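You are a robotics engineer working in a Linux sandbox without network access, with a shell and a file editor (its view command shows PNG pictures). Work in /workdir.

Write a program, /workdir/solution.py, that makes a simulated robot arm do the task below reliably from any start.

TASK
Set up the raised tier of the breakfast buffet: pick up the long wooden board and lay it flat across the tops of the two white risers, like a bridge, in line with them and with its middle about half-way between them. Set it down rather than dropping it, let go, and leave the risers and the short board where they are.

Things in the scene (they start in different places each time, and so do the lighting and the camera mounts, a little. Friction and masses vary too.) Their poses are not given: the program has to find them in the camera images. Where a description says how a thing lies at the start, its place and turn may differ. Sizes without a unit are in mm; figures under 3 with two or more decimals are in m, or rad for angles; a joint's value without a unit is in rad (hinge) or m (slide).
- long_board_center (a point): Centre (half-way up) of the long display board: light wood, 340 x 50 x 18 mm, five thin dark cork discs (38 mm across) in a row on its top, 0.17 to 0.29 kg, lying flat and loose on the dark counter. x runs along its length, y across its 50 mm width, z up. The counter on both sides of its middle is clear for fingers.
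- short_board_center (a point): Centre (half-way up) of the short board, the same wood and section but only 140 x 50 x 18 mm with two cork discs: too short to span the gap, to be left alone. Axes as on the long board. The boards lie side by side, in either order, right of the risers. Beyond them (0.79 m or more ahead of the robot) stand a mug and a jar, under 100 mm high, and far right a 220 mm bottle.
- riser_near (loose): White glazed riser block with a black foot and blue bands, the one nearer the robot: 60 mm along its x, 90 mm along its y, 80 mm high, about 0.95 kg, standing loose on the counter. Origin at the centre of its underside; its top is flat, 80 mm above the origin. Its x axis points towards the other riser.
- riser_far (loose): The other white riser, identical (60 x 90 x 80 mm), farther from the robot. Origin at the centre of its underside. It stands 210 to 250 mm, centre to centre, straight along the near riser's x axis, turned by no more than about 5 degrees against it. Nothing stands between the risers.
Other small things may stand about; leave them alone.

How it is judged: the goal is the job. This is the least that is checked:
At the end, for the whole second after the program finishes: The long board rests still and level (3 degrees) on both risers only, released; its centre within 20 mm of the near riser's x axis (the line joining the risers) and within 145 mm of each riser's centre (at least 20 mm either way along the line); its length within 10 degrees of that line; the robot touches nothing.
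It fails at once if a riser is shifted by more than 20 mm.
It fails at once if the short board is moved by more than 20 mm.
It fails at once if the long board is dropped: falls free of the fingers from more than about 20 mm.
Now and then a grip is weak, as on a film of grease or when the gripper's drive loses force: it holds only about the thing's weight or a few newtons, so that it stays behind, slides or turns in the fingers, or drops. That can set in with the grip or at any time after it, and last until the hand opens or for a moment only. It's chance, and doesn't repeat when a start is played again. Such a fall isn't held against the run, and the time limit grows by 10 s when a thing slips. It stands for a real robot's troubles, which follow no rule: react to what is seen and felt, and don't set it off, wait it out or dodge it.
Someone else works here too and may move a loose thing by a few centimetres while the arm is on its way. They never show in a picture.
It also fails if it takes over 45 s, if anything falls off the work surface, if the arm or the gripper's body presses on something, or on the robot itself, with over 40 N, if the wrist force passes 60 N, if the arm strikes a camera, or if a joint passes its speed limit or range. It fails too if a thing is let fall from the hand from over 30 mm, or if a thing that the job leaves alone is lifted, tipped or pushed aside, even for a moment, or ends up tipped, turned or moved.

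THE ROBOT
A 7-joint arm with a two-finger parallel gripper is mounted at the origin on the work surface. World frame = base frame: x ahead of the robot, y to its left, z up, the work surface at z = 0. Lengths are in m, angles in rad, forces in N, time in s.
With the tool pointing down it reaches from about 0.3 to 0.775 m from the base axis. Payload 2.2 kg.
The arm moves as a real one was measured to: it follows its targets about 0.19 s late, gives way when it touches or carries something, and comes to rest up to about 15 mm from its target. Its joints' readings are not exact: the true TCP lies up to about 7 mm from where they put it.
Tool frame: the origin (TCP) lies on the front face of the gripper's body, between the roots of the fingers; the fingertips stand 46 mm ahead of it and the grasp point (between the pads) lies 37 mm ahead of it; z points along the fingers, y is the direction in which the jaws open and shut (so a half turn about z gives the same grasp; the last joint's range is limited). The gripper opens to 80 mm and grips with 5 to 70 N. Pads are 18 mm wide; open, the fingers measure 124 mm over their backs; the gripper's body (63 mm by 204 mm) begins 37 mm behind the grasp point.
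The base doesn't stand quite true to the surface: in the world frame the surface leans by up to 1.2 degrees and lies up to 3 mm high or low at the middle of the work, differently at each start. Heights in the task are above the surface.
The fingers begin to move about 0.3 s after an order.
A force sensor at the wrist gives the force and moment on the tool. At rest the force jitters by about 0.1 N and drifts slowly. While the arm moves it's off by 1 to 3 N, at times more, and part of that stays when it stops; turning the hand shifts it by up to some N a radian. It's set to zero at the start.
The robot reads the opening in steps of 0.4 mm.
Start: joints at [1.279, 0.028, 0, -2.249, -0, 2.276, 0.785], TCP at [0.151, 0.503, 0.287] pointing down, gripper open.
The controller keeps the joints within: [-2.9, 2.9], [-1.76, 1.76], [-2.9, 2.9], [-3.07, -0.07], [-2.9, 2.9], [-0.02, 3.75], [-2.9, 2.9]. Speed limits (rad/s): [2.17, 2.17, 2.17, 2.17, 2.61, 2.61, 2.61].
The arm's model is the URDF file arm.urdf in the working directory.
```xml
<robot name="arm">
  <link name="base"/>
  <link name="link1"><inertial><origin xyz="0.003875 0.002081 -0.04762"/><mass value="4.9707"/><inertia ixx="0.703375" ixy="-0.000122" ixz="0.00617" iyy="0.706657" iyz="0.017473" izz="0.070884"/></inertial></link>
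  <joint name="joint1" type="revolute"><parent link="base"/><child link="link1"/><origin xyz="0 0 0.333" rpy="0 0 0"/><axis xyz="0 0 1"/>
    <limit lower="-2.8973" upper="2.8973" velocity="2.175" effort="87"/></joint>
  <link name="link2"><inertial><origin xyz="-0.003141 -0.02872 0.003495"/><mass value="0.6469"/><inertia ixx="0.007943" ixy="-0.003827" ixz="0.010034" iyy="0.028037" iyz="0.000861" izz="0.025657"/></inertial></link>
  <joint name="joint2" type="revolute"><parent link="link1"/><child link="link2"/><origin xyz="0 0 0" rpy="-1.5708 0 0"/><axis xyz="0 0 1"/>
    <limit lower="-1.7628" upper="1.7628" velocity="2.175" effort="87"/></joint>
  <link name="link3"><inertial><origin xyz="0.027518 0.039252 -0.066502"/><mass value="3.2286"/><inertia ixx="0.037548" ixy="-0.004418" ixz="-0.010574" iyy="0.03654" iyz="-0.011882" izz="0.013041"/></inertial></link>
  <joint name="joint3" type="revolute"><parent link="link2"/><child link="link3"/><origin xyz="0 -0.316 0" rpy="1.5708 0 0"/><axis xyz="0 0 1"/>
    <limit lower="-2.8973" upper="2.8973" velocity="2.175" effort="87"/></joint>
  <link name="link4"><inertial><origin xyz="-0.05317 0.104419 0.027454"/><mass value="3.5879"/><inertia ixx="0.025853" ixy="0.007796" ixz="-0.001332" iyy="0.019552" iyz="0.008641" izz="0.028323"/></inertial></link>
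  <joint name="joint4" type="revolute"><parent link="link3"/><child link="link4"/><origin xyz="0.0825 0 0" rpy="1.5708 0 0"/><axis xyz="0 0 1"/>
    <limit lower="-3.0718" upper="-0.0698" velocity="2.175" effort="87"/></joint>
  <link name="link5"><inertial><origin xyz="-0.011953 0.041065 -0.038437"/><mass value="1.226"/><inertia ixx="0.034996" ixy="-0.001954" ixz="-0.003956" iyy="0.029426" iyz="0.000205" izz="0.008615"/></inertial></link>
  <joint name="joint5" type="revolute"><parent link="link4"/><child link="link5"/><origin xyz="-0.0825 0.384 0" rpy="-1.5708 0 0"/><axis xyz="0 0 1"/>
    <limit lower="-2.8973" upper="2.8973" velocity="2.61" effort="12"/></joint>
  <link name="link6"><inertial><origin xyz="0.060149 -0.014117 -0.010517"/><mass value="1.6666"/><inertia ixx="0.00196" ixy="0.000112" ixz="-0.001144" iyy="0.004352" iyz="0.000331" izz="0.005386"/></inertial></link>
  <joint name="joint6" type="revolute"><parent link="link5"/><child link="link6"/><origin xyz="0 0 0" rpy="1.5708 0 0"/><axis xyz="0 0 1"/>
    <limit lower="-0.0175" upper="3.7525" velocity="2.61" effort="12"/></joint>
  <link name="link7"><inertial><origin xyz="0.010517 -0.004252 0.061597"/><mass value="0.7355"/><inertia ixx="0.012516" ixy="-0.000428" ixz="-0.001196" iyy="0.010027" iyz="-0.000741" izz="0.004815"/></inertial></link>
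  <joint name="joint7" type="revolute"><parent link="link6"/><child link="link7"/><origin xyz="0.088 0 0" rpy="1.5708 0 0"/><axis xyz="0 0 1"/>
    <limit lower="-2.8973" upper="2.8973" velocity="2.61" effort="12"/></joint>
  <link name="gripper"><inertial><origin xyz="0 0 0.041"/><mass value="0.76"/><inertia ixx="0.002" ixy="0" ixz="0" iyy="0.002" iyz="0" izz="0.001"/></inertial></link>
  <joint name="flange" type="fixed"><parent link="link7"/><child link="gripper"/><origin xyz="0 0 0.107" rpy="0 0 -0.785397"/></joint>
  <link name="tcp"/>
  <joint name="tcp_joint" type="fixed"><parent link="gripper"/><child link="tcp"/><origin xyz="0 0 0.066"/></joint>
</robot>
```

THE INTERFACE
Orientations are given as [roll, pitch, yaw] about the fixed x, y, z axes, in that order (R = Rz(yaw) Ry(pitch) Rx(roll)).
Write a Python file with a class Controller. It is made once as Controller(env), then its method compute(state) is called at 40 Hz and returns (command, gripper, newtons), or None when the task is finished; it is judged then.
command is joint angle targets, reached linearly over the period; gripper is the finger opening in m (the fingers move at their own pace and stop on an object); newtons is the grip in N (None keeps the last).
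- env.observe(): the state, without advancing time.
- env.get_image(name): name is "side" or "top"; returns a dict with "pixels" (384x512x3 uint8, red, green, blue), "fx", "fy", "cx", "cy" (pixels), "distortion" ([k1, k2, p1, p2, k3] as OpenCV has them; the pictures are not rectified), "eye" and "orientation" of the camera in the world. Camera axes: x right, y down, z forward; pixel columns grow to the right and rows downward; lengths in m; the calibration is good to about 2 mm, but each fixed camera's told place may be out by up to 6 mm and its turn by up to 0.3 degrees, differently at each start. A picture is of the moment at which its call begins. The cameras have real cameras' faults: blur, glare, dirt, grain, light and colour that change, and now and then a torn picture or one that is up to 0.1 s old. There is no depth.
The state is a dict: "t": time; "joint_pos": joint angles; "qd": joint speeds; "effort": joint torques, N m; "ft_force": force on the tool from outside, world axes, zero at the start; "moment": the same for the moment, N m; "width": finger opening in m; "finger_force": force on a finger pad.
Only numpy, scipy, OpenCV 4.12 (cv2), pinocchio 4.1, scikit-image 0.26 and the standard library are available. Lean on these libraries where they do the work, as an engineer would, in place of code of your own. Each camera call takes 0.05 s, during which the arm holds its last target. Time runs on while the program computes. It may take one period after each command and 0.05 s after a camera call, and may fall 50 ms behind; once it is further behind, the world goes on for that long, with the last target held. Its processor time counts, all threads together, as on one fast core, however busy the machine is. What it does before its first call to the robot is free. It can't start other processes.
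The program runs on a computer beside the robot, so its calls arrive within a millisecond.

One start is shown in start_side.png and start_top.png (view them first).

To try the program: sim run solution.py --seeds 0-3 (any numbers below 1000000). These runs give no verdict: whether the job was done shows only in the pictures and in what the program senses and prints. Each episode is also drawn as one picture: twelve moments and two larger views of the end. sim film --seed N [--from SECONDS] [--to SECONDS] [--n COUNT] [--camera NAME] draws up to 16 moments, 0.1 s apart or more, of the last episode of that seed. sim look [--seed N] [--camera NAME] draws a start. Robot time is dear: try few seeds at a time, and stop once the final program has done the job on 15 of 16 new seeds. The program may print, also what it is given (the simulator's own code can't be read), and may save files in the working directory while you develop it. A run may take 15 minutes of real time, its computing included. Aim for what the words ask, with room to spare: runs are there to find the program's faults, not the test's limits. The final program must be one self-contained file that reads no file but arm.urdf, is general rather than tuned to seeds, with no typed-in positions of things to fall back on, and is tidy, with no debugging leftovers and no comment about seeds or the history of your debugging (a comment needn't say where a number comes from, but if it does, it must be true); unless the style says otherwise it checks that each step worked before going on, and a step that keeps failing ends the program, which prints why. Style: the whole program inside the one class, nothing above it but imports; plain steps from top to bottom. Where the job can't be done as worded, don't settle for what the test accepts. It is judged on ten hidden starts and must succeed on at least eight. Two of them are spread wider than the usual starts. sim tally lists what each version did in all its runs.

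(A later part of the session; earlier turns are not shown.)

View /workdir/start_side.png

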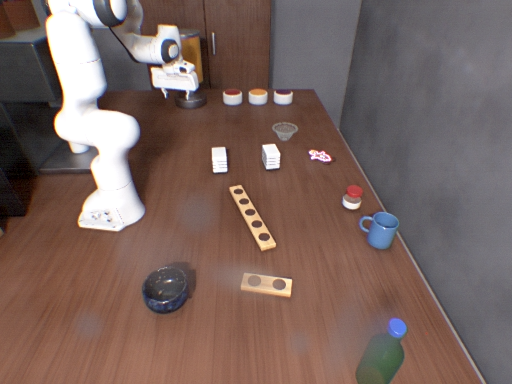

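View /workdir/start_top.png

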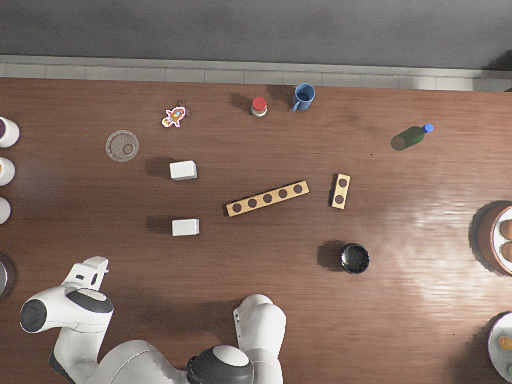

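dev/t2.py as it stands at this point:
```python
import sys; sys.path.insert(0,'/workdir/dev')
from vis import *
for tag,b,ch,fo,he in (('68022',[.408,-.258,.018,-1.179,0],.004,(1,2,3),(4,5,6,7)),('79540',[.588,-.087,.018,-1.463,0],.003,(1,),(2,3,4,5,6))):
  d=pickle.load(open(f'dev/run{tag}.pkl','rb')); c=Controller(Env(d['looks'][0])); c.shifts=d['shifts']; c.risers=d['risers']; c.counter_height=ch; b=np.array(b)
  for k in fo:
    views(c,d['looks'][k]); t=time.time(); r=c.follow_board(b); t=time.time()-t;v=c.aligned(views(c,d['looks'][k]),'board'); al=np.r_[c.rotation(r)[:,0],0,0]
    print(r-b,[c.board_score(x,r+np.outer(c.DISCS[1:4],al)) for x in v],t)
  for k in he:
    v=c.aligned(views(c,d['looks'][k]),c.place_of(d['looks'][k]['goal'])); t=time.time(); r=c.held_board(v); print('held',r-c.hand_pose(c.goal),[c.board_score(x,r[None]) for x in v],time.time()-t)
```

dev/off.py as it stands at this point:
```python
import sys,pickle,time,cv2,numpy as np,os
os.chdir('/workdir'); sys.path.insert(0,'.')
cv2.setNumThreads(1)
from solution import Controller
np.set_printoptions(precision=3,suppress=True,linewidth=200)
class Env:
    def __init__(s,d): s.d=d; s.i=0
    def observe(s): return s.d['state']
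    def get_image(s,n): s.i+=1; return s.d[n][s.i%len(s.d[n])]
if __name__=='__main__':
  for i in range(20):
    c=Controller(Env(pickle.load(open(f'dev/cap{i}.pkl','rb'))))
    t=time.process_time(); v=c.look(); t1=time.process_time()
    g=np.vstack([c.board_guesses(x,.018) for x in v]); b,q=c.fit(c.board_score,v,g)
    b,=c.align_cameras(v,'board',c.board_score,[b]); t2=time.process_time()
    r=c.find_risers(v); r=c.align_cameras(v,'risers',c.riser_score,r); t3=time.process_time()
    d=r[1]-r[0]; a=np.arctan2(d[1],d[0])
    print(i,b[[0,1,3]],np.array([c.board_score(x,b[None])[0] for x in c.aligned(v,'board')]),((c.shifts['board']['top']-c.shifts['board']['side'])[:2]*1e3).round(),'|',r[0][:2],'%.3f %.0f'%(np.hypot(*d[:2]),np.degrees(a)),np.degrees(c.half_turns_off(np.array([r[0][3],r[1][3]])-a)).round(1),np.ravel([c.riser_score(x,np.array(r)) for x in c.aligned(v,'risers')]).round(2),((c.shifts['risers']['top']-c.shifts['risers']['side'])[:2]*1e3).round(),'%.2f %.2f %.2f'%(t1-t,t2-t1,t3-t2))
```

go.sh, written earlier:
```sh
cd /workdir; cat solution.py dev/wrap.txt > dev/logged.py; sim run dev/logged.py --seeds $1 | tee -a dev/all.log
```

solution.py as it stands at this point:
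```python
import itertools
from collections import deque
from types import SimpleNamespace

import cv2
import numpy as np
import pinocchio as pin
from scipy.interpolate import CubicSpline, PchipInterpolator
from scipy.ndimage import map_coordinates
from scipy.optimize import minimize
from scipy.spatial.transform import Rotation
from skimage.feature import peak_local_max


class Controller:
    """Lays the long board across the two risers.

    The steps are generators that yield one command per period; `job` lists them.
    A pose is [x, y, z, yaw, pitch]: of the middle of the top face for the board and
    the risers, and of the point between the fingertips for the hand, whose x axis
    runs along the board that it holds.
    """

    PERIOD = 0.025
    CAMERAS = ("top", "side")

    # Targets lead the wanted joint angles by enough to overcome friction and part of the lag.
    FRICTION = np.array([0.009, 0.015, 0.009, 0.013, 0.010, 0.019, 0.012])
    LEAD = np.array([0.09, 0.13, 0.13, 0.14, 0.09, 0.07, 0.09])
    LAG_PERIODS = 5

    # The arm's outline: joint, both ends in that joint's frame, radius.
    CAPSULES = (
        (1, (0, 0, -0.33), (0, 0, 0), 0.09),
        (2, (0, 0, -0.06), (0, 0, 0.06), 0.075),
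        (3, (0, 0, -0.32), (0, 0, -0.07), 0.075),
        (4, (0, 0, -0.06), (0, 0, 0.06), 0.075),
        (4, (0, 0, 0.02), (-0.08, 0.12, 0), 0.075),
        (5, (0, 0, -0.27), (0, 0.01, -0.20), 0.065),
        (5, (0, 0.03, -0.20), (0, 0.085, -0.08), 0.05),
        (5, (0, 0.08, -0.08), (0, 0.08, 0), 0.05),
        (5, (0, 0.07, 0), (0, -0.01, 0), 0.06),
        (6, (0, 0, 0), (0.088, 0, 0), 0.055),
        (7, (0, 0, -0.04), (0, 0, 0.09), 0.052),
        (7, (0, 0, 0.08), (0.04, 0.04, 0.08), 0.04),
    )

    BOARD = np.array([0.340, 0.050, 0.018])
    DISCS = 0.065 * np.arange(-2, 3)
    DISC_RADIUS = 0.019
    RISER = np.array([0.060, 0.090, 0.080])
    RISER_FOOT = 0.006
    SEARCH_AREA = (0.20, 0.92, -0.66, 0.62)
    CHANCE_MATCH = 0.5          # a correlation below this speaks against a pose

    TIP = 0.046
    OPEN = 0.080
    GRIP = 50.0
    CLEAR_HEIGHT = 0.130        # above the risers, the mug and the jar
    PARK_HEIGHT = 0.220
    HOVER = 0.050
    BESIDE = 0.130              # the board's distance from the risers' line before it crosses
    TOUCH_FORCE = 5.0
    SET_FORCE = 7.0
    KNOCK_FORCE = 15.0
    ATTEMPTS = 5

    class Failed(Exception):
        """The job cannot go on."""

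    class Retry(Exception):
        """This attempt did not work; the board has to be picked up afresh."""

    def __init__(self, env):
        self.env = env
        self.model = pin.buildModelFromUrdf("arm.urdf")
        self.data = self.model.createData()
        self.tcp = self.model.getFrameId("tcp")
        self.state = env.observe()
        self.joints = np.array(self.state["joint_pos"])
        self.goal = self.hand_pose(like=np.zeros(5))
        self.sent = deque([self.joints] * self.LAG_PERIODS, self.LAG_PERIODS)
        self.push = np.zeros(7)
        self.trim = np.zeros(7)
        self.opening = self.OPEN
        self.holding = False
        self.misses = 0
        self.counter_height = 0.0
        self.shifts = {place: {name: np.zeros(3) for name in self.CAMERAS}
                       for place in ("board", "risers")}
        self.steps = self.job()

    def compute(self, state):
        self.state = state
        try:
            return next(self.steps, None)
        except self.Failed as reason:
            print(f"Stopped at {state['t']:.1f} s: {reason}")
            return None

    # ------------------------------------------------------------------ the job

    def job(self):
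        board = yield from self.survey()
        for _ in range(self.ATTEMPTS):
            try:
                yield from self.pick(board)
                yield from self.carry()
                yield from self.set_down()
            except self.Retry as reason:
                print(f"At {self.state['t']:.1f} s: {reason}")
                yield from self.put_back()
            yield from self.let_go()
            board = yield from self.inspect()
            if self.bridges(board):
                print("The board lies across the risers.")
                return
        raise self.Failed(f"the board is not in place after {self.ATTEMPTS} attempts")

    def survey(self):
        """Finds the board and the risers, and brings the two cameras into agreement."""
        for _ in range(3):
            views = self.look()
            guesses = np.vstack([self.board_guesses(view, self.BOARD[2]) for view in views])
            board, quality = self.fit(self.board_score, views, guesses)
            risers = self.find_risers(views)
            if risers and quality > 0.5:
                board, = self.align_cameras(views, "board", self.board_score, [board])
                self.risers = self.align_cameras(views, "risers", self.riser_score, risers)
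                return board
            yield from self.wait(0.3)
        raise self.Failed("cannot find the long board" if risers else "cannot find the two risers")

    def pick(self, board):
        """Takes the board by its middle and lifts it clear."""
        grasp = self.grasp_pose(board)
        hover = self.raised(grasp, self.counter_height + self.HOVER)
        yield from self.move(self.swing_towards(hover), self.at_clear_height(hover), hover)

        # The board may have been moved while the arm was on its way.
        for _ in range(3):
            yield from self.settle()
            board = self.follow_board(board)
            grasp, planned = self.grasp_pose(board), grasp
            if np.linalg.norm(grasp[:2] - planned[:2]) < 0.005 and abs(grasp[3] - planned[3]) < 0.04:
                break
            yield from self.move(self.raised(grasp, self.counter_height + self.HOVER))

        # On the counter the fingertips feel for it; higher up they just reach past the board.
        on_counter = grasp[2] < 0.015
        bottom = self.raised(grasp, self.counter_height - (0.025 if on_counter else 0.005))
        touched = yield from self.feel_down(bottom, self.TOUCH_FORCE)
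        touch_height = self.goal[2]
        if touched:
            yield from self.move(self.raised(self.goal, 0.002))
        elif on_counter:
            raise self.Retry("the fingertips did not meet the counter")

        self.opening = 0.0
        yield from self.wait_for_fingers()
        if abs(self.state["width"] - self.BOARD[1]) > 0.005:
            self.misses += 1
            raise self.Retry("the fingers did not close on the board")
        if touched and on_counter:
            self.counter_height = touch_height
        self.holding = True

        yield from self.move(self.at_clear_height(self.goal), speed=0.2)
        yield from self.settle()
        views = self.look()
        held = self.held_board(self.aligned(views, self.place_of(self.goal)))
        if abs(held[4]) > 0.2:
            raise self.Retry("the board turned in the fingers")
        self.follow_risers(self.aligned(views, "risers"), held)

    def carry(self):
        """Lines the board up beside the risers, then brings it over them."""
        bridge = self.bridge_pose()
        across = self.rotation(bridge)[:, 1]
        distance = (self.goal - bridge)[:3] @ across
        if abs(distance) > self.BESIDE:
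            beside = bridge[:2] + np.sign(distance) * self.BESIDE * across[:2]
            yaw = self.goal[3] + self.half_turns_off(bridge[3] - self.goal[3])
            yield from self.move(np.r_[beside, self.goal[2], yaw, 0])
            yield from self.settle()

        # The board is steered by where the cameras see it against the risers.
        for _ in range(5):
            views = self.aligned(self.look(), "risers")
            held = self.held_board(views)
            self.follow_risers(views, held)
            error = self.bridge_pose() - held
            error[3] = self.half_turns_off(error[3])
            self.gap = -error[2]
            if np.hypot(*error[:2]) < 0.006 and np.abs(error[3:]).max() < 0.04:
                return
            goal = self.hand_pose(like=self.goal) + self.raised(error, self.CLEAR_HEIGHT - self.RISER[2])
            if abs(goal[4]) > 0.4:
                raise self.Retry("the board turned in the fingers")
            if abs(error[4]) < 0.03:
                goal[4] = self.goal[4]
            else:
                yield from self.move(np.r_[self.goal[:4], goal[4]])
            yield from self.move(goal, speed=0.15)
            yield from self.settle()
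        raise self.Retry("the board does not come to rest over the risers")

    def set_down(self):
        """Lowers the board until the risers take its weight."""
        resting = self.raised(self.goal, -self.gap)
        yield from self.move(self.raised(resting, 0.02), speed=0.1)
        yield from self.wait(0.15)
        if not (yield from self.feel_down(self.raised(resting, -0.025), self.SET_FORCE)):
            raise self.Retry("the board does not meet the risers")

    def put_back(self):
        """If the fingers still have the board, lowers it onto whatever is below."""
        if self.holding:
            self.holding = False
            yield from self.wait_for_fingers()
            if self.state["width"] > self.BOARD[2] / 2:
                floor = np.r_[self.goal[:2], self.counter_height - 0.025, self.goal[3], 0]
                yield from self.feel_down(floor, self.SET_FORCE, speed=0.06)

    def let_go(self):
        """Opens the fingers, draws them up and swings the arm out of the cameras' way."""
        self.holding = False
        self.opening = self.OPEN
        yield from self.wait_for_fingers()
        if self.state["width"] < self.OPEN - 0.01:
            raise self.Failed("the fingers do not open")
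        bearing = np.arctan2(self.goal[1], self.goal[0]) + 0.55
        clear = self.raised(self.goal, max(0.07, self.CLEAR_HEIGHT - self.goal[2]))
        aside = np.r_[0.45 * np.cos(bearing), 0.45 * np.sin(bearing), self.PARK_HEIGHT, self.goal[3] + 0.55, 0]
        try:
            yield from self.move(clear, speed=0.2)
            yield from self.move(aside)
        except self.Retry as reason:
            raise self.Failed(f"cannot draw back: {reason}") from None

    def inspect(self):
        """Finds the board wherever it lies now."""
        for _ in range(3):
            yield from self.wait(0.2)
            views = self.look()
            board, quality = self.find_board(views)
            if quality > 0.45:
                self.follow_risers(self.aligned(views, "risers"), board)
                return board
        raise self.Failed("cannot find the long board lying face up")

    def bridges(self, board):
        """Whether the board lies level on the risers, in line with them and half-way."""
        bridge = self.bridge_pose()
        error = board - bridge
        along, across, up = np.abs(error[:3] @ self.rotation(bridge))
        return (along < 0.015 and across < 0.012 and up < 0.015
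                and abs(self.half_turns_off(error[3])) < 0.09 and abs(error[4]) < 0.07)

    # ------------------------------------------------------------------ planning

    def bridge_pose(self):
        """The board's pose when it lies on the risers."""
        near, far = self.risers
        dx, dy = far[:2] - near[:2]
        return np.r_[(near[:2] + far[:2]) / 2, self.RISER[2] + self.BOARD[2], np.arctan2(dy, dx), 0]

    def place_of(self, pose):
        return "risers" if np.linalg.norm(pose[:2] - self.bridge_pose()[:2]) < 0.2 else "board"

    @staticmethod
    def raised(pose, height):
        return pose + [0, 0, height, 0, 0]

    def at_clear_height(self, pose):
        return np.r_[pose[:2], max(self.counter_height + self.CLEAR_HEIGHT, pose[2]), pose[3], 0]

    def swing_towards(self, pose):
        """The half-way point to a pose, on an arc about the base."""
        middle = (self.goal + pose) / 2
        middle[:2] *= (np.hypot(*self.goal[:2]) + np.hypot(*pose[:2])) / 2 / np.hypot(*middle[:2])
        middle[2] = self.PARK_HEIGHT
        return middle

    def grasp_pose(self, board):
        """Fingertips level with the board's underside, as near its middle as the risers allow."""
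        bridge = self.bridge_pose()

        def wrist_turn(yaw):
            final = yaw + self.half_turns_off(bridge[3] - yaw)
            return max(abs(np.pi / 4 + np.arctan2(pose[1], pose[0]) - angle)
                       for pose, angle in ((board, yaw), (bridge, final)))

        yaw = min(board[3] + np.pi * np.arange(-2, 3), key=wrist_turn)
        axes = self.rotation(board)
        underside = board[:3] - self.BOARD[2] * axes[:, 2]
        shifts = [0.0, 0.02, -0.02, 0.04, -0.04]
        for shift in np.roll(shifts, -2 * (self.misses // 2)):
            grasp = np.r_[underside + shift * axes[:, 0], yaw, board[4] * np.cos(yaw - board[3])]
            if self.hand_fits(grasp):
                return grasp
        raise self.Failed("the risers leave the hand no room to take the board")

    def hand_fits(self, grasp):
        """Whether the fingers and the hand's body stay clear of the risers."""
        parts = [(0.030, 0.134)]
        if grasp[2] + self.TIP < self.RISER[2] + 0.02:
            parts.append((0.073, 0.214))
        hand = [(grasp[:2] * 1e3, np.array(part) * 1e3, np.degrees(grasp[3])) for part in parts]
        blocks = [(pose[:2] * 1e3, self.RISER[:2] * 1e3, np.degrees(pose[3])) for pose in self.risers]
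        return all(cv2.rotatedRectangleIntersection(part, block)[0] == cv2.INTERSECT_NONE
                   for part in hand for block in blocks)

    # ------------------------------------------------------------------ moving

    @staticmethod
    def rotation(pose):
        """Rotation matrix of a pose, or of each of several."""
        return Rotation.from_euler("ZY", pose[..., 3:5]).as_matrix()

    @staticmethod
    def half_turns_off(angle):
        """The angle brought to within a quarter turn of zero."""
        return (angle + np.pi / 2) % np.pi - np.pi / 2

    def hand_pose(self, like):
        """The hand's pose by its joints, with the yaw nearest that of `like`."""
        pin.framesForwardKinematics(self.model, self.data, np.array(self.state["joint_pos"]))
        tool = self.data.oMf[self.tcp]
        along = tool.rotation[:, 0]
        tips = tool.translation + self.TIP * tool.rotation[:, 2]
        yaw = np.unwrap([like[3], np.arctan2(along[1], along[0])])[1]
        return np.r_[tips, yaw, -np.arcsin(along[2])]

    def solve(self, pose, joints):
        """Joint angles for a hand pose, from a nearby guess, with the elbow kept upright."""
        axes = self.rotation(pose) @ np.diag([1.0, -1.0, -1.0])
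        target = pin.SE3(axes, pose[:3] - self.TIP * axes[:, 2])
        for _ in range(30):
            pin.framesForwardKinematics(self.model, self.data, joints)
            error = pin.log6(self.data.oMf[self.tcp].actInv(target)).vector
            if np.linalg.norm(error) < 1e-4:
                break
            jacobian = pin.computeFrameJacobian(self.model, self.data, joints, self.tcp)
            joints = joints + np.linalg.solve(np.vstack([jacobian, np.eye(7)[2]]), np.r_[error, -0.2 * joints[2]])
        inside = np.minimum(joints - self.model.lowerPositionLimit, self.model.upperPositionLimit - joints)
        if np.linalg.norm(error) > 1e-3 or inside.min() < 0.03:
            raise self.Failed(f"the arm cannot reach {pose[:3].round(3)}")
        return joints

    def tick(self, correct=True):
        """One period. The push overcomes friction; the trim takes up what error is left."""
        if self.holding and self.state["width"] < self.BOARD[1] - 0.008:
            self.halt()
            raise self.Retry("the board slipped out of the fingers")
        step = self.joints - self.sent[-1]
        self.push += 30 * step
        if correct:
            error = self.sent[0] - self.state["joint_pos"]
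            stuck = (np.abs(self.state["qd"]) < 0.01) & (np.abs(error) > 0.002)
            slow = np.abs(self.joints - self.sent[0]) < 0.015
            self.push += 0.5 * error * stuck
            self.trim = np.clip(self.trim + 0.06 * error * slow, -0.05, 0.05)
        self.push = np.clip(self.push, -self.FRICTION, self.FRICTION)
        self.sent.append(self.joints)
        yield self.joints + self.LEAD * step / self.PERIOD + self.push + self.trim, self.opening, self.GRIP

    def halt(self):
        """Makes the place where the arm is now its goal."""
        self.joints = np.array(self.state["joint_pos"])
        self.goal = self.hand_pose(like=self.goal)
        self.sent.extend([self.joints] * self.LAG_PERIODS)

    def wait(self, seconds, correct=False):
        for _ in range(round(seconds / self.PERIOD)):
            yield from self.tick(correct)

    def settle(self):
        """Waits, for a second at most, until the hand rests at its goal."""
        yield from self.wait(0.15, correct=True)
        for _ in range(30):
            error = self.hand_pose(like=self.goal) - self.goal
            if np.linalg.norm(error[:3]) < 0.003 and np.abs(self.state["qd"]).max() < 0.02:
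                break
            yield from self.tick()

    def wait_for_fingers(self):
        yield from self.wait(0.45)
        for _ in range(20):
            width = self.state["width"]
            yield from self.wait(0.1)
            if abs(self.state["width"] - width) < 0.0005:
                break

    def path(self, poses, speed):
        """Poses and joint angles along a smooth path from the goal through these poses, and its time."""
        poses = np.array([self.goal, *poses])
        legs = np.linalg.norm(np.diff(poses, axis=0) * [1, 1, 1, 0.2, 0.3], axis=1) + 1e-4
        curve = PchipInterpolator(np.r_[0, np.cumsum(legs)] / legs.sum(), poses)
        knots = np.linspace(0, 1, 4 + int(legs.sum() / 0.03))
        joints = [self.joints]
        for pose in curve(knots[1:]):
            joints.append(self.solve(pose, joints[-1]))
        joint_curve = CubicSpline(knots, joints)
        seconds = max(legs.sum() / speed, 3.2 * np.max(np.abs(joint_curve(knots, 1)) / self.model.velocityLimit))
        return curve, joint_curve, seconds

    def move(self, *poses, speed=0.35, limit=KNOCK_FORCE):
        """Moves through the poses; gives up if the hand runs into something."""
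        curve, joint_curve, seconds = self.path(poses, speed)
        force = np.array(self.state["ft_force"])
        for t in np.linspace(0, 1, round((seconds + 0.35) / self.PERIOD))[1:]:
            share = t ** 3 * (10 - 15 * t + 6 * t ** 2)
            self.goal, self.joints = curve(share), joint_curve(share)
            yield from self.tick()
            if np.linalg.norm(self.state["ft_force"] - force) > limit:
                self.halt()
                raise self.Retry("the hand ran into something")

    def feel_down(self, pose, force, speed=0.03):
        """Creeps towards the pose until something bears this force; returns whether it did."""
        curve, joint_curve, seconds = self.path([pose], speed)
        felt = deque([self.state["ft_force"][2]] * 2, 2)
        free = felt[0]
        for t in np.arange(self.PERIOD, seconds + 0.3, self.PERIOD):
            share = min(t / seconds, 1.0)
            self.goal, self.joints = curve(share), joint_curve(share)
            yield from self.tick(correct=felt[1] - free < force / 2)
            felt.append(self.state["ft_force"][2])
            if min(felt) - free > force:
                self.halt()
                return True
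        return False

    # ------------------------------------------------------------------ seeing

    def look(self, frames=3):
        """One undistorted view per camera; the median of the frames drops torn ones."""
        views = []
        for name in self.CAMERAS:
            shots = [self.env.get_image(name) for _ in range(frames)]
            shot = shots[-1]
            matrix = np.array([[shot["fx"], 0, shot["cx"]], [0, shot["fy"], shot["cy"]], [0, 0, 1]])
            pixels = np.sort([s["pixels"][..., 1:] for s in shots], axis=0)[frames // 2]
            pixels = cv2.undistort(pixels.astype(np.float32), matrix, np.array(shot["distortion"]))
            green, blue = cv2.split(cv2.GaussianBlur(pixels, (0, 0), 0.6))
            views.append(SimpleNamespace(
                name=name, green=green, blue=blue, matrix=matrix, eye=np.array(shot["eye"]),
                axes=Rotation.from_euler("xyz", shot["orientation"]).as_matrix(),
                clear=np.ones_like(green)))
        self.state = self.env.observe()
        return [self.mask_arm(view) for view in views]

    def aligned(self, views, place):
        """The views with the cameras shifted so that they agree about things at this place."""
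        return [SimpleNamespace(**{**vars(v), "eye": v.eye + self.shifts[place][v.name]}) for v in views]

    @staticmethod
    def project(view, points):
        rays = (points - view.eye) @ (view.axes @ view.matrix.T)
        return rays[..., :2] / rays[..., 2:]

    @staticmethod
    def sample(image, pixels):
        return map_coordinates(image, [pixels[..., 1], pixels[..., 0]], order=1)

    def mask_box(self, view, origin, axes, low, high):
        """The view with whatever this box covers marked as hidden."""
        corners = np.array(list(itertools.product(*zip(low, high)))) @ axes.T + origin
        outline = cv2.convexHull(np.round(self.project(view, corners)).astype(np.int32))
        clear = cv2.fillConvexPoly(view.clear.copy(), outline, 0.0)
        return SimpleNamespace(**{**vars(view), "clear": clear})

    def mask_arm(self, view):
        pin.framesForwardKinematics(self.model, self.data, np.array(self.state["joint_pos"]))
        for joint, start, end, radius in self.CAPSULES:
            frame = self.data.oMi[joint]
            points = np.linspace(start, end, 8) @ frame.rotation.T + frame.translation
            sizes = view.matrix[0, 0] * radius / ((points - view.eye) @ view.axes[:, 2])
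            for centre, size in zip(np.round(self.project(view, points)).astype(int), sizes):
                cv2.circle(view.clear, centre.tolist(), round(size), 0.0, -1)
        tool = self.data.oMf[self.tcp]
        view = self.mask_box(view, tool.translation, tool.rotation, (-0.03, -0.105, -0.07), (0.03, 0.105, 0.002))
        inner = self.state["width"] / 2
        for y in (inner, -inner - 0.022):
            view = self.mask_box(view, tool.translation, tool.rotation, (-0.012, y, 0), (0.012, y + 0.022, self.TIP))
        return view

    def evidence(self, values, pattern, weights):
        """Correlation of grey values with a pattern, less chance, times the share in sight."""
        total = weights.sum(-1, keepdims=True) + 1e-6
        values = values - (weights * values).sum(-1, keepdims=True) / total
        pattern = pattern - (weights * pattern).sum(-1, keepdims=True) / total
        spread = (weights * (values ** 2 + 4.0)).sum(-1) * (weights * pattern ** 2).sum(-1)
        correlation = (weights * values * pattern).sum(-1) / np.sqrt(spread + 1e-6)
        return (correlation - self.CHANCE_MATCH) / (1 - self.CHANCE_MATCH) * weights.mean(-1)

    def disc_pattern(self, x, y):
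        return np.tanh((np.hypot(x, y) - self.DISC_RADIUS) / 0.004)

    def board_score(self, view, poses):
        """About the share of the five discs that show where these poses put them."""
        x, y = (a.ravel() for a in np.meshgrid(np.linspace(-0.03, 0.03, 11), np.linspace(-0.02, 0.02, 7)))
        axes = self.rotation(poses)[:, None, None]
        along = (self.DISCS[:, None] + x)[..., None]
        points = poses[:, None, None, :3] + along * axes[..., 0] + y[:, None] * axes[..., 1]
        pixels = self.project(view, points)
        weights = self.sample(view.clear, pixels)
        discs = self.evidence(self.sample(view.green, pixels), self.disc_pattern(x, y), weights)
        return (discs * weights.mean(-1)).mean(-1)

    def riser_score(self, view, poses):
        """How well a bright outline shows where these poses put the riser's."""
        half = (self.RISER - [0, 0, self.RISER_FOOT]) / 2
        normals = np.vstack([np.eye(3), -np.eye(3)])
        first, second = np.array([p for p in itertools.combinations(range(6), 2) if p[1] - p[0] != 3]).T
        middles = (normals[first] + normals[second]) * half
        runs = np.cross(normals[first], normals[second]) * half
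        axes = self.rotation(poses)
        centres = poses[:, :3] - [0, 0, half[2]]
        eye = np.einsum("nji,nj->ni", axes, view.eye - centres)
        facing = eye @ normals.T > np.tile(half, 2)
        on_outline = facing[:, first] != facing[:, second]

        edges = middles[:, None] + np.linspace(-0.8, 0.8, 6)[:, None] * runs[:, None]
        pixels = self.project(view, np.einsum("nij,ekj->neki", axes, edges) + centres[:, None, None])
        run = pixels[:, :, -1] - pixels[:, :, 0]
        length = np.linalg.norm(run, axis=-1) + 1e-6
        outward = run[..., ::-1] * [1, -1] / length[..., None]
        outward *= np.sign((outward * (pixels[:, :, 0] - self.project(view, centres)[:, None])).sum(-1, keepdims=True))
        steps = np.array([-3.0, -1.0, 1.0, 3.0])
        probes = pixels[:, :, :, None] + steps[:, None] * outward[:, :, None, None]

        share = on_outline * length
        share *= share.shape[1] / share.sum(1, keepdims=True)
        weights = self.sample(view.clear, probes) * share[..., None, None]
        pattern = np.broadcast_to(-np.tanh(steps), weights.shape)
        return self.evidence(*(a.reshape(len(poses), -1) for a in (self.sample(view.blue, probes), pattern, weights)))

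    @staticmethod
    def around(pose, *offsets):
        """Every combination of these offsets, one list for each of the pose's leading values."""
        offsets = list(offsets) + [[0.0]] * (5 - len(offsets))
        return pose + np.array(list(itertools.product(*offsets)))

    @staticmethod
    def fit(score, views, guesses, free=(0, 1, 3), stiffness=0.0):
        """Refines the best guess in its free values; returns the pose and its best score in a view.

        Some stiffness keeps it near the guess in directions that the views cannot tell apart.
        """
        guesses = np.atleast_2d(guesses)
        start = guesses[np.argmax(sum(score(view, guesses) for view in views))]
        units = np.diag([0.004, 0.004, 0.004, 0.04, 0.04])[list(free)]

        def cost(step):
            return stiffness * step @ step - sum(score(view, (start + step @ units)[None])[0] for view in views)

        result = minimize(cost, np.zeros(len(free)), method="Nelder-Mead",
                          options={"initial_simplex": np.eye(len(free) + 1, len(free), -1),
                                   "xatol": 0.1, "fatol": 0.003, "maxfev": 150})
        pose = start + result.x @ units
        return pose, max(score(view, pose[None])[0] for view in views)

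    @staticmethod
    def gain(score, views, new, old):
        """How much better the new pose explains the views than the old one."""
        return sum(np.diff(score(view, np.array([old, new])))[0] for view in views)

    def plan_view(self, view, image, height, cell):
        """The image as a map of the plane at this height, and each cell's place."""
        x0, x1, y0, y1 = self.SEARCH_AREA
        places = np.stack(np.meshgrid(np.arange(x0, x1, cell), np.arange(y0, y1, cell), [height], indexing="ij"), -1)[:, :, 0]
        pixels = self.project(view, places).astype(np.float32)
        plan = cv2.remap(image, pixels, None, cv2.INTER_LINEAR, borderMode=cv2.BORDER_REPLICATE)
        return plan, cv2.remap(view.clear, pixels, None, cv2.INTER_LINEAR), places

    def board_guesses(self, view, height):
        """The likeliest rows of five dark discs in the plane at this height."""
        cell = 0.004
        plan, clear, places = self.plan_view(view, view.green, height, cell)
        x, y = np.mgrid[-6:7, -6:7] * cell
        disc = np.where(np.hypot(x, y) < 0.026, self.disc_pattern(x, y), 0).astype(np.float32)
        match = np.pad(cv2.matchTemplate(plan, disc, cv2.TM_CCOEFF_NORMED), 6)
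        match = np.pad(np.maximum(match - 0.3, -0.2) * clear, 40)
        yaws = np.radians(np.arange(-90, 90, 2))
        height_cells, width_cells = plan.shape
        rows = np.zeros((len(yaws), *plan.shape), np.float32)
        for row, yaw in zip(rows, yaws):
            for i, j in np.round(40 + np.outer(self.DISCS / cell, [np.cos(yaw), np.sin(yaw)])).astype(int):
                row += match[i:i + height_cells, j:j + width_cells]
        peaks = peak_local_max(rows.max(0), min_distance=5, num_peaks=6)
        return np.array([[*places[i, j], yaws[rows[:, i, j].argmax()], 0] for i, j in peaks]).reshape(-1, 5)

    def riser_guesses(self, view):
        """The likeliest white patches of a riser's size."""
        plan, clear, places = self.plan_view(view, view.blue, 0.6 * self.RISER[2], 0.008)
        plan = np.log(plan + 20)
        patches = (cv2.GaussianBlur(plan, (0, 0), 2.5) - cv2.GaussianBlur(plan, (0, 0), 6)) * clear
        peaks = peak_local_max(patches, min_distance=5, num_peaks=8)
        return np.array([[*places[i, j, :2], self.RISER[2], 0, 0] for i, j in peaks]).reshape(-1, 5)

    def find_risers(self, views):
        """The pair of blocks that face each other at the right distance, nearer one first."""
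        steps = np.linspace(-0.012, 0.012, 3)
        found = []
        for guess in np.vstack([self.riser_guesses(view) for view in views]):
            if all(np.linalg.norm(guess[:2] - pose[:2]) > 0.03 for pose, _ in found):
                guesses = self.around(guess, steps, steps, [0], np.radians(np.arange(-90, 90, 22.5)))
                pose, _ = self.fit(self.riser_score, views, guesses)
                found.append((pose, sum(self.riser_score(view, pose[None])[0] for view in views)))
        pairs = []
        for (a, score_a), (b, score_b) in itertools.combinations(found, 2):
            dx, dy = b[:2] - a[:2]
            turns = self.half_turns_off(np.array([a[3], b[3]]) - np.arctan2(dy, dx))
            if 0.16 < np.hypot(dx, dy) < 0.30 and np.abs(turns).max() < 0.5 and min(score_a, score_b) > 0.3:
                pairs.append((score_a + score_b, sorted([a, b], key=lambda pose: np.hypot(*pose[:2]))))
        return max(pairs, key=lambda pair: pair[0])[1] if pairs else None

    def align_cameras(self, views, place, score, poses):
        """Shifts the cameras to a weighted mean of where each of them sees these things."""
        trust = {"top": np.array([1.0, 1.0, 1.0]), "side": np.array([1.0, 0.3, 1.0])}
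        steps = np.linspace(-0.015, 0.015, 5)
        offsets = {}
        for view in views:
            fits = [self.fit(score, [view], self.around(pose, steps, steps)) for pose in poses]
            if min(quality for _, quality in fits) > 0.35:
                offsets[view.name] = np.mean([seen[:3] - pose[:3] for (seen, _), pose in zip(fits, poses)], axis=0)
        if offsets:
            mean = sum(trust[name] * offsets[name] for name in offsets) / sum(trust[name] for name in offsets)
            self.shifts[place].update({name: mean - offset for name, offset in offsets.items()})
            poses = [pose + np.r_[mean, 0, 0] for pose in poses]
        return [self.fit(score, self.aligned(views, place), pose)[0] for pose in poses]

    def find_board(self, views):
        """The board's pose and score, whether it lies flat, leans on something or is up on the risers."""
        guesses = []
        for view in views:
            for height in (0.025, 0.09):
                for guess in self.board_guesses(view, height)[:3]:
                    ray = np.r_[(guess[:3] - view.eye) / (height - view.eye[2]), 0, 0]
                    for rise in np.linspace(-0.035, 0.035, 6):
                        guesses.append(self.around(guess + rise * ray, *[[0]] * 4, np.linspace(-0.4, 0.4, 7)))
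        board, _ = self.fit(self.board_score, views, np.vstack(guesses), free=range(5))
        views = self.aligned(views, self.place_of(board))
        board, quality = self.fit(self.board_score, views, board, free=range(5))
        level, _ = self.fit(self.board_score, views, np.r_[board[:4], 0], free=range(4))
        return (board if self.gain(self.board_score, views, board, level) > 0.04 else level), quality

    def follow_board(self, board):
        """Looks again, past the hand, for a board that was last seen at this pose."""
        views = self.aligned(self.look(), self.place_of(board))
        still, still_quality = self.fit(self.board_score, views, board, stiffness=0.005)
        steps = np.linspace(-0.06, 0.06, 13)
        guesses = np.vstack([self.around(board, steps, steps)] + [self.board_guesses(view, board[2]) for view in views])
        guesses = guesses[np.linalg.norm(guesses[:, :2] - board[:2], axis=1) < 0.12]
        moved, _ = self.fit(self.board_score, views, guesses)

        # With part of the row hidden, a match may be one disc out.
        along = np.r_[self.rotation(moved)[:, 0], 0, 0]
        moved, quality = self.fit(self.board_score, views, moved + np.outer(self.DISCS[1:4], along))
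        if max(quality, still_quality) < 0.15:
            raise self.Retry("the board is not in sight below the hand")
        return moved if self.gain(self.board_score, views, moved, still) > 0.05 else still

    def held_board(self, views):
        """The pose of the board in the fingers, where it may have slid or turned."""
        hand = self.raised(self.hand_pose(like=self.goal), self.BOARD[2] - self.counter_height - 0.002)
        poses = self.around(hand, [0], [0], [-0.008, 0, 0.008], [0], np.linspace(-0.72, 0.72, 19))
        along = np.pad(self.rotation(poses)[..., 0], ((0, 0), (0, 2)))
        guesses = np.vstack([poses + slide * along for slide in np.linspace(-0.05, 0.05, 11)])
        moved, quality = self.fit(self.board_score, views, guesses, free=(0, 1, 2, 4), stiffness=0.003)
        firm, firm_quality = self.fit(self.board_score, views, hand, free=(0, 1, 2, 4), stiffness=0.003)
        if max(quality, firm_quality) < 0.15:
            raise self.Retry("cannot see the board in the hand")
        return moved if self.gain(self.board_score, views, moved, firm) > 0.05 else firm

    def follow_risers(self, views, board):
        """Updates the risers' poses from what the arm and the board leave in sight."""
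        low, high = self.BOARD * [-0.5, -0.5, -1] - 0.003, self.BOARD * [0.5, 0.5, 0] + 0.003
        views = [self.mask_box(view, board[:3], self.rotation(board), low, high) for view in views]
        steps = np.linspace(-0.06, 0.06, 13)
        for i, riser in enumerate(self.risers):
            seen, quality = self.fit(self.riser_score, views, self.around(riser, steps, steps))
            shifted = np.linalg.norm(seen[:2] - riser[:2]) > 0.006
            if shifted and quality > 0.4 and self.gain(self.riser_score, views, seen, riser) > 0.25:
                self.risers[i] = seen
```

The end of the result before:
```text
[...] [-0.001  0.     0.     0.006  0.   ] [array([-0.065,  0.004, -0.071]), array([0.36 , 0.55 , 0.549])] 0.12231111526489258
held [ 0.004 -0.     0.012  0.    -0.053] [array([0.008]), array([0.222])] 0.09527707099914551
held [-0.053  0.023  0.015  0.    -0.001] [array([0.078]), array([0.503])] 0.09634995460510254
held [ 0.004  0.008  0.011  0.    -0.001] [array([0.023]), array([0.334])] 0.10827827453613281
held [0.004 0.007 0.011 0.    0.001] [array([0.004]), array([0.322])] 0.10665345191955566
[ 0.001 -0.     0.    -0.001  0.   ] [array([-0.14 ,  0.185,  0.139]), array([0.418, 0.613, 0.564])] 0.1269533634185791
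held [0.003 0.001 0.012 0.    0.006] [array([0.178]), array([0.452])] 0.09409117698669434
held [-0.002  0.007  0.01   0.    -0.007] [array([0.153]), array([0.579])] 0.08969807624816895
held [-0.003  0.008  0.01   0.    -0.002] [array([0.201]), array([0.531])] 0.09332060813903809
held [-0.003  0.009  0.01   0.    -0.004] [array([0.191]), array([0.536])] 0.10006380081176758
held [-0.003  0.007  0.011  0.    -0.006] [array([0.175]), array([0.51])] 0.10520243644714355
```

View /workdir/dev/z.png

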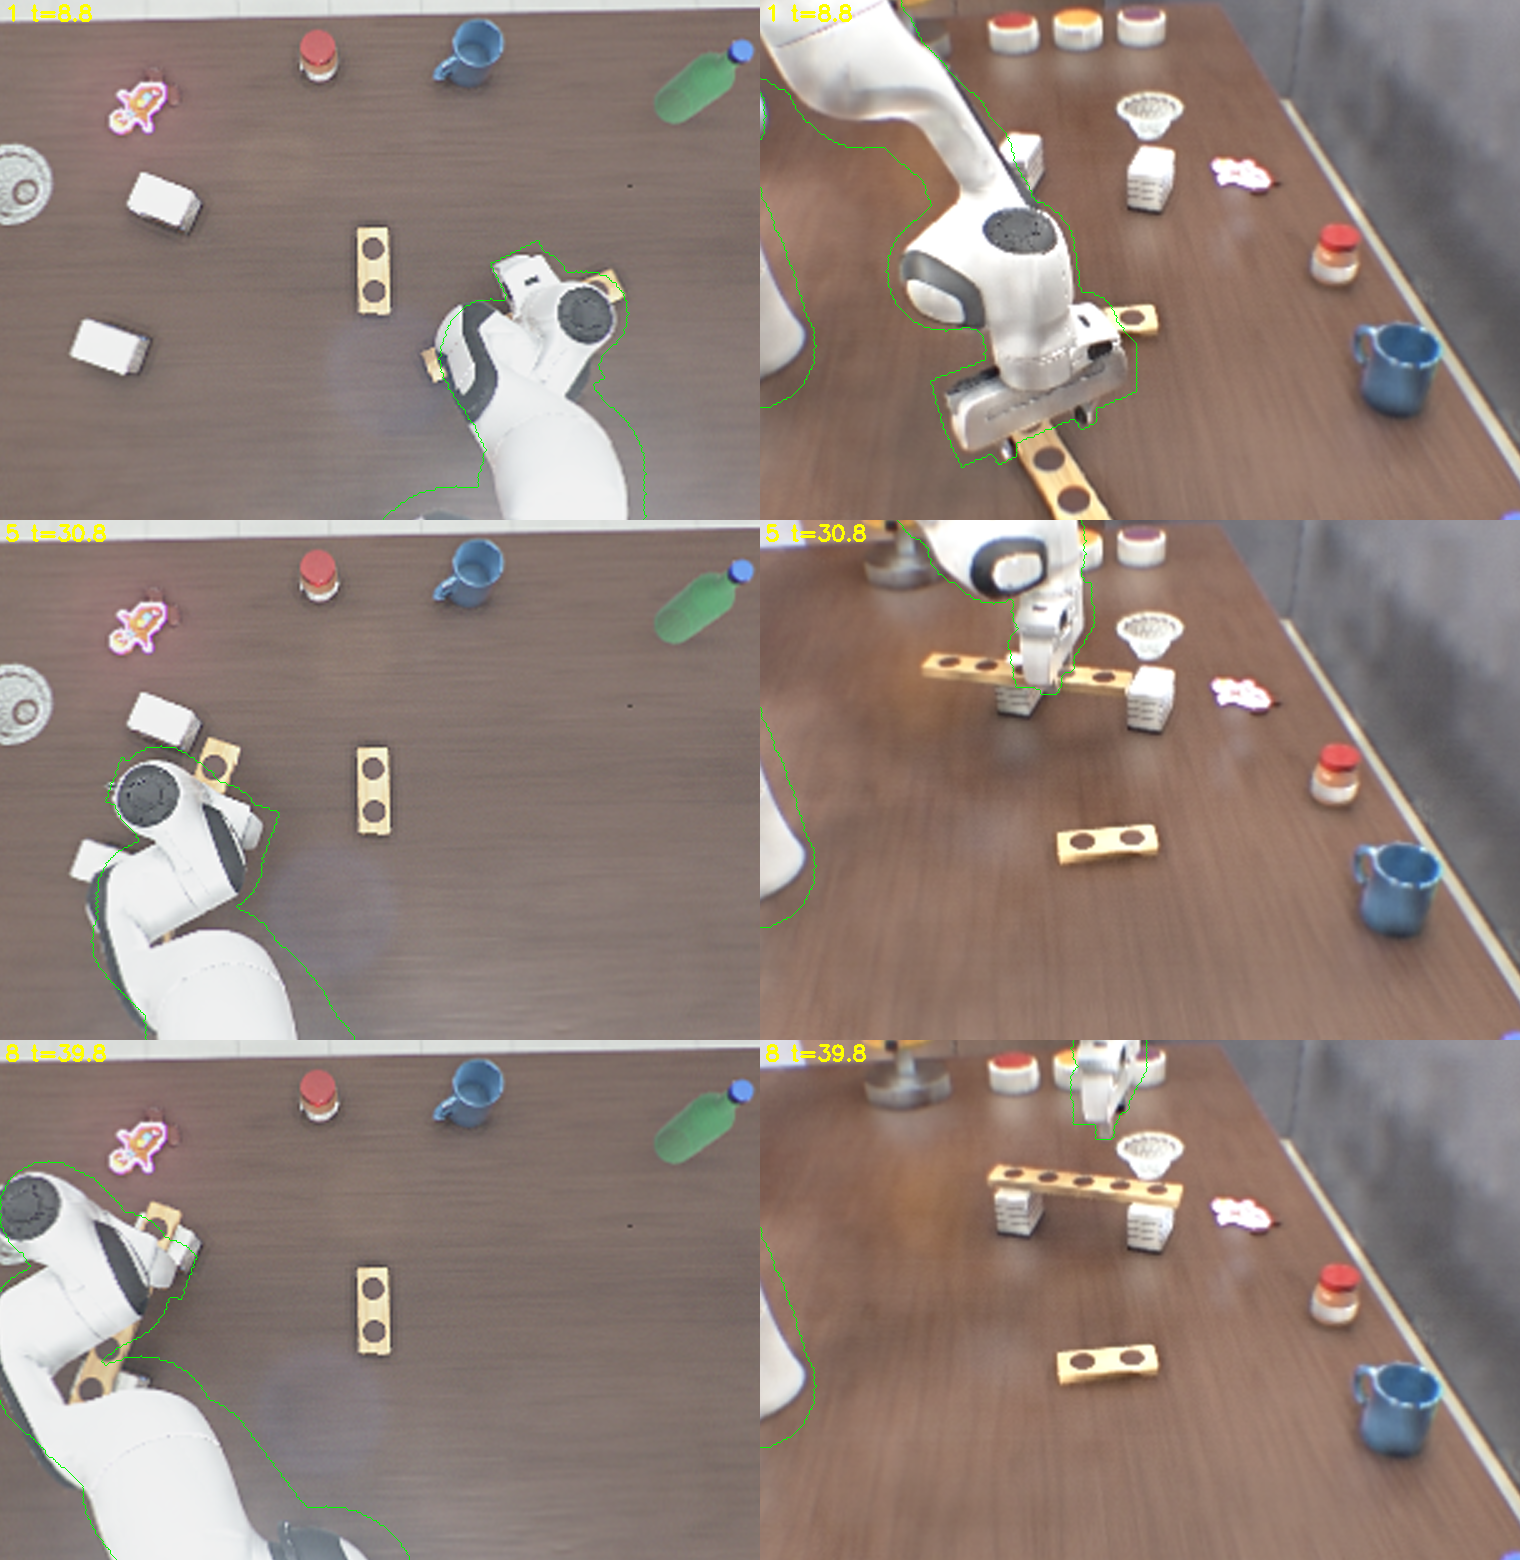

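```bash
cd /workdir; cat > dev/ed.py <<'E'
import re
s=open('/workdir/solution.py').read()
def method(name,new):
    global s
    m=re.search(r'(    @staticmethod\n)?    def %s\(.*?\n(?=\n    (def |@static|# ---)|\Z)'%name,s,re.S)
    s=s[:m.start()]+new.lstrip('\n')+s[m.end():]
def rep(a,b):
    global s
    assert s.count(a)==1,(a,s.count(a)); s=s.replace(a,b)
def save(): open('/workdir/solution.py','w').write(s)
E
cd dev; python3 - <<'E'
from ed import *
method('board_score','''
    def board_score(self, view, poses):
        """About the share of the five discs that show where these poses put them.

        Each half of a disc is judged by itself, as the board's end looks like one half.
        """
        x, y = (a.ravel() for a in np.meshgrid(np.linspace(0.003, 0.03, 6), np.linspace(-0.02, 0.02, 7)))
        along = np.vstack([self.DISCS[:, None] + x, self.DISCS[:, None] - x])[..., None]
        axes = self.rotation(poses)[:, None, None]
        pixels = self.project(view, poses[:, None, None, :3] + along * axes[..., 0] + y[:, None] * axes[..., 1])
        weights = self.sample(view.clear, pixels)
        halves = self.evidence(self.sample(view.green, pixels), self.disc_pattern(x, y), weights) * weights.mean(-1)
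        score = np.minimum(halves, 2 * halves).mean(-1)
        return np.maximum(score, 0.05 * score)  # a dazzled camera must not outvote the other
''')
rep("np.linspace(-0.05, 0.05, 11)","np.linspace(-0.07, 0.07, 15)")
save()
E
cd ..; python3 dev/t2.py;  OMP_NUM_THREADS=1 python3 dev/off.py | cut -c1-60;  sh dev/go.sh 2-4
```

```text
[-0.     0.     0.    -0.006  0.   ] [array([-0.003,  0.014, -0.011]), array([0.363, 0.567, 0.605])] 0.12818002700805664
[0. 0. 0. 0. 0.] [array([0.042, 0.253, 0.067]), array([0.19 , 0.378, 0.44 ])] 0.12331724166870117
[-0.     0.     0.     0.001  0.   ] [array([-0.005,  0.008, -0.011]), array([0.37 , 0.564, 0.616])] 0.11563324928283691
held [-0.023  0.058  0.004  0.    -0.111] [array([0.206]), array([0.266])] 0.12415051460266113
held [-0.054  0.026  0.014  0.     0.001] [array([0.1]), array([0.541])] 0.11646413803100586
held [-0.055  0.029  0.012  0.     0.002] [array([0.093]), array([0.562])] 0.13314461708068848
held [-0.055  0.029  0.012  0.     0.002] [array([0.095]), array([0.54])] 0.12376546859741211
[ 0.001 -0.002  0.     0.002  0.   ] [array([-0.02 ,  0.174,  0.069]), array([0.446, 0.642, 0.668])] 0.12280774116516113
held [ 0.003 -0.     0.013  0.     0.002] [array([0.148]), array([0.468])] 0.10413241386413574
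held [-0.003  0.008  0.01   0.    -0.005] [array([0.152]), array([0.624])] 0.11700439453125
held [-0.003  0.008  0.01   0.    -0.003] [array([0.217]), array([0.567])] 0.12035846710205078
held [-0.003  0.009  0.01   0.    -0.004] [array([0.203]), array([0.585])] 0.12568068504333496
held [-0.002  0.008  0.01   0.    -0.004] [array([0.182]), array([0.544])] 0.1289820671081543
0 [ 0.588 -0.087 -1.463] [0.968 0.965] [-6. -2.] | [0.393 0.
1 [ 0.408 -0.258 -1.177] [0.97  0.963] [  5. -13.] | [0.386 
2 [ 0.545 -0.007  0.836] [0.959 0.948] [-3.  2.] | [0.386 0.
3 [ 0.583 -0.368  0.856] [0.969 0.968] [-0.  0.] | [0.404 0.
4 [ 0.58  -0.135 -0.787] [0.938 0.916] [2. 0.] | [0.389 0.30
5 [ 0.355 -0.295 -0.665] [0.942 0.963] [ 0. -8.] | [0.386 0.
6 [ 0.505  0.003 -0.189] [0.966 0.918] [4. 8.] | [0.371 0.31
7 [ 0.438 -0.385  0.817] [0.949 0.951] [-3. -2.] | [0.438 0.
8 [ 0.461 -0.151 -0.881] [0.975 0.968] [-1. -5.] | [0.382 0.
9 [ 0.538 -0.192  1.504] [0.94  0.952] [-10.  -1.] | [0.427 
10 [ 0.508 -0.18   0.472] [0.977 0.968] [-1.  8.] | [0.369 0
11 [ 0.427 -0.18  -1.167] [0.916 0.954] [7. 1.] | [0.324 0.3
12 [ 0.57  -0.374  0.612] [0.958 0.941] [-4.  6.] | [0.476 0
13 [ 0.532 -0.249  0.214] [0.964 0.964] [-8. -3.] | [0.318 0
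14 [ 0.648 -0.222 -0.104] [0.978 0.953] [-1. -5.] | [0.354 0
15 [ 0.477 -0.093  0.729] [0.961 0.937] [-1. -9.] | [0.379 0
16 [ 0.587 -0.282 -1.233] [0.97  0.978] [5. 7.] | [0.333 0.2
17 [ 0.566 -0.159  0.82 ] [0.948 0.957] [ 4. -9.] | [0.394 0
18 [ 0.526 -0.251 -1.18 ] [0.95  0.974] [-1.  5.] | [0.345 0
19 [ 0.412 -0.35   1.52 ] [0.848 0.971] [ -3. -12.] | [0.337
seed 2: ran (27.95 s, 1.93 s of it while the program computed)
  peaks (forces smoothed over 0.04 s; joint_speed as a share of its limit): {'wrist_N': 10.38, 'joint_speed': 0.48}; upsets: ['long_board was moved 19 mm at 3.2 s']
  printed:
    tag 9606
    0.30 survey [ 0.545 -0.007  0.018  0.836  0.   ] [0.505 0.246 0.098 0.064 0.   ]
    5.64 follow [ 0.016 -0.009  0.    -0.     0.   ] [0.29 0.62]
    7.37 follow [ 0.001 -0.     0.     0.002  0.   ] [0.31 0.56]
    9.29 feel True [ 0.562 -0.023  0.001  0.827  0.001]
    12.27 held-hand [ 0.005  0.006  0.013  0.    -0.003] [0.32 0.4 ] to bridge [ 0.061 -0.263  0.044  0.763 -0.006] w 0.0496
    15.26 held-hand [ 0.007  0.     0.018  0.    -0.029] [-0.02  0.66] to bridge [ 0.014 -0.142  0.05  -0.028 -0.019] w 0.0496
    17.81 held-hand [ 0.003  0.013  0.007  0.    -0.015] [0.17 0.57] to bridge [-0.016  0.008  0.027  0.001  0.015] w 0.0496
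    19.65 held-hand [ 0.001  0.003  0.011  0.    -0.017] [0.19 0.62] to bridge [ 0.02  -0.015  0.071 -0.028 -0.063] w 0.0496
    21.00 held-hand [ 0.004  0.01   0.009  0.    -0.018] [0.17 0.6 ] to bridge [ 0.003  0.005  0.049 -0.003 -0.005] w 0.0496
    23.10 feel True [0.508 0.241 0.088 0.055 0.003]
    26.40 find [0.515 0.246 0.098 0.068 0.   ] 0.96 err [ 0.009 -0.001 -0.     0.004  0.   ]
    The board lies across the risers.
seed 3: stopped at 45.00 s: out of time (45.0 s, 2.61 s of it while the program computed)
  peaks (forces smoothed over 0.04 s; joint_speed as a share of its limit): {'wrist_N': 10.41, 'joint_speed': 0.5}; upsets: ['long_board was moved 25 mm at 3.8 s']
  printed:
    tag 57392
    0.30 survey [ 0.584 -0.368  0.018  0.856  0.   ] [ 0.521  0.297  0.098 -0.005  0.   ]
    6.62 follow [-0.012  0.021  0.     0.     0.   ] [0.15 0.57]
    8.40 follow [-0.001 -0.001  0.    -0.002  0.   ] [0.18 0.57]
    10.53 feel True [ 0.571 -0.353 -0.001  0.843  0.002]
    13.50 held-hand [0.007 0.003 0.01  0.    0.027] [0.2  0.41] to bridge [ 0.056 -0.646  0.04   0.846  0.026] w 0.0496
    16.68 held-hand [ 0.003  0.002  0.011  0.    -0.015] [0.14 0.65] to bridge [ 0.001 -0.127  0.042  0.006 -0.014] w 0.0496
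    19.21 held-hand [ 0.002  0.01   0.007  0.    -0.016] [0.19 0.59] to bridge [ 0.012 -0.004  0.058 -0.028 -0.039] w 0.0496
    21.33 held-hand [ 0.005  0.004  0.01   0.    -0.014] [0.21 0.56] to bridge [ 0.009 -0.021  0.054 -0.032  0.002] w 0.0496
    23.06 held-hand [ 0.003  0.007  0.009  0.    -0.014] [0.2  0.54] to bridge [-0.015  0.015  0.046  0.026  0.018] w 0.0496
    24.79 held-hand [ 0.001  0.     0.007  0.    -0.008] [-0.01  0.58] to bridge [ 0.02  -0.014  0.068 -0.027 -0.044] w 0.0496
    At 26.6 s: the board does not come to rest over the risers
    28.29 feel True [ 0.526  0.3    0.086 -0.006 -0.009]
    31.92 find [ 0.526  0.317  0.097  0.036 -0.019] 0.96 err [ 0.005  0.02  -0.001  0.041 -0.019]
    35.07 follow [ 0.    -0.     0.    -0.003  0.   ] [0.25 0.58]
    37.27 feel False [ 0.527  0.316  0.073  0.033 -0.019]
    39.82 held-hand [ 0.002  0.002  0.021  0.    -0.005] [-0.02  0.55] to bridge [0.005 0.021 0.051 0.031 0.006] w 0.0496
    40.29 held-hand [-0.001  0.002  0.021  0.    -0.004] [0.21 0.55] to bridge [0.001 0.021 0.05  0.032 0.008] w 0.0496
    42.13 held-hand [ 0.001  0.001  0.021  0.    -0.005] [-0.01  0.54] to bridge [-0.001 -0.006  0.045 -0.006  0.005] w 0.0496
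    44.36 feel True [ 0.523  0.299  0.074 -0.003 -0.007]
seed 4: stopped at 45.00 s: out of time (45.0 s, 2.93 s of it while the program computed)
  peaks (forces smoothed over 0.04 s; joint_speed as a share of its limit): {'wrist_N': 9.83, 'joint_speed': 0.45}
  printed:
    tag 4252
    0.30 survey [ 0.58  -0.135  0.018 -0.787  0.   ] [ 0.511  0.308  0.098 -0.008  0.   ]
    6.17 follow [-0.    -0.001  0.     0.006  0.   ] [0.04 0.63]
    7.88 feel True [ 0.581 -0.125  0.006 -0.769  0.003]
    11.18 held-hand [ 0.007 -0.008  0.013  0.     0.015] [0.07 0.51] to bridge [ 0.074 -0.44   0.047 -0.76   0.017] w 0.0500
    13.88 held-hand [0.003 0.004 0.012 0.    0.01 ] [-0.03  0.65] to bridge [ 0.005 -0.133  0.046 -0.015  0.014] w 0.0500
    16.43 held-hand [0.007 0.016 0.007 0.    0.009] [0.18 0.57] to bridge [ 0.012 -0.001  0.046 -0.033  0.008] w 0.0500
    18.24 held-hand [0.008 0.003 0.014 0.    0.011] [0.28 0.61] to bridge [-0.001 -0.01   0.057  0.005  0.011] w 0.0500
    20.04 held-hand [0.016 0.003 0.018 0.    0.003] [0.22 0.53] to bridge [-0.005  0.007  0.053  0.02   0.021] w 0.0500
    21.77 held-hand [0.008 0.01  0.011 0.    0.011] [0.24 0.58] to bridge [-0.002 -0.003  0.043 -0.027  0.01 ] w 0.0500
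    23.85 feel True [ 0.504  0.293  0.086 -0.036 -0.01 ]
    27.27 find [ 0.518  0.292  0.098 -0.073  0.   ] 0.93 err [ 0.008 -0.016  0.    -0.065  0.   ]
    30.30 follow [ 0.     0.     0.    -0.005  0.   ] [0.27 0.81]
    32.49 feel False [ 0.519  0.293  0.081 -0.078  0.   ]
    34.89 held-hand [-0.002  0.008  0.018  0.     0.002] [0.23 0.59] to bridge [ 0.003 -0.01   0.047 -0.071  0.012] w 0.0496
    35.37 held-hand [-0.004  0.005  0.016  0.     0.007] [0.23 0.61] to bridge [ 0.001 -0.013  0.045 -0.071  0.017] w 0.0496
    37.19 held-hand [-0.004 -0.001  0.019  0.     0.008] [0.22 0.54] to bridge [-0.016  0.003  0.044  0.031  0.027] w 0.0496
    38.92 held-hand [-0.006  0.005  0.015  0.     0.006] [0.18 0.56] to bridge [ 0.008  0.001  0.062 -0.018 -0.016] w 0.0496
    40.65 held-hand [ 0.001  0.009  0.021  0.    -0.007] [-0.    0.57] to bridge [ 0.005  0.004  0.058  0.    -0.008] w 0.0496
    42.45 held-hand [-0.003 -0.003  0.019  0.     0.009] [0.24 0.58] to bridge [-0.012  0.001  0.049  0.025  0.011] w 0.0496
    At 43.9 s: the board does not come to rest over the risers
seed 2 drawn, picture: /workdir/pics/film_25_2.png
seed 3 drawn, picture: /workdir/pics/film_25_3.png
seed 4 drawn, picture: /workdir/pics/film_25_4.png
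3 run
```

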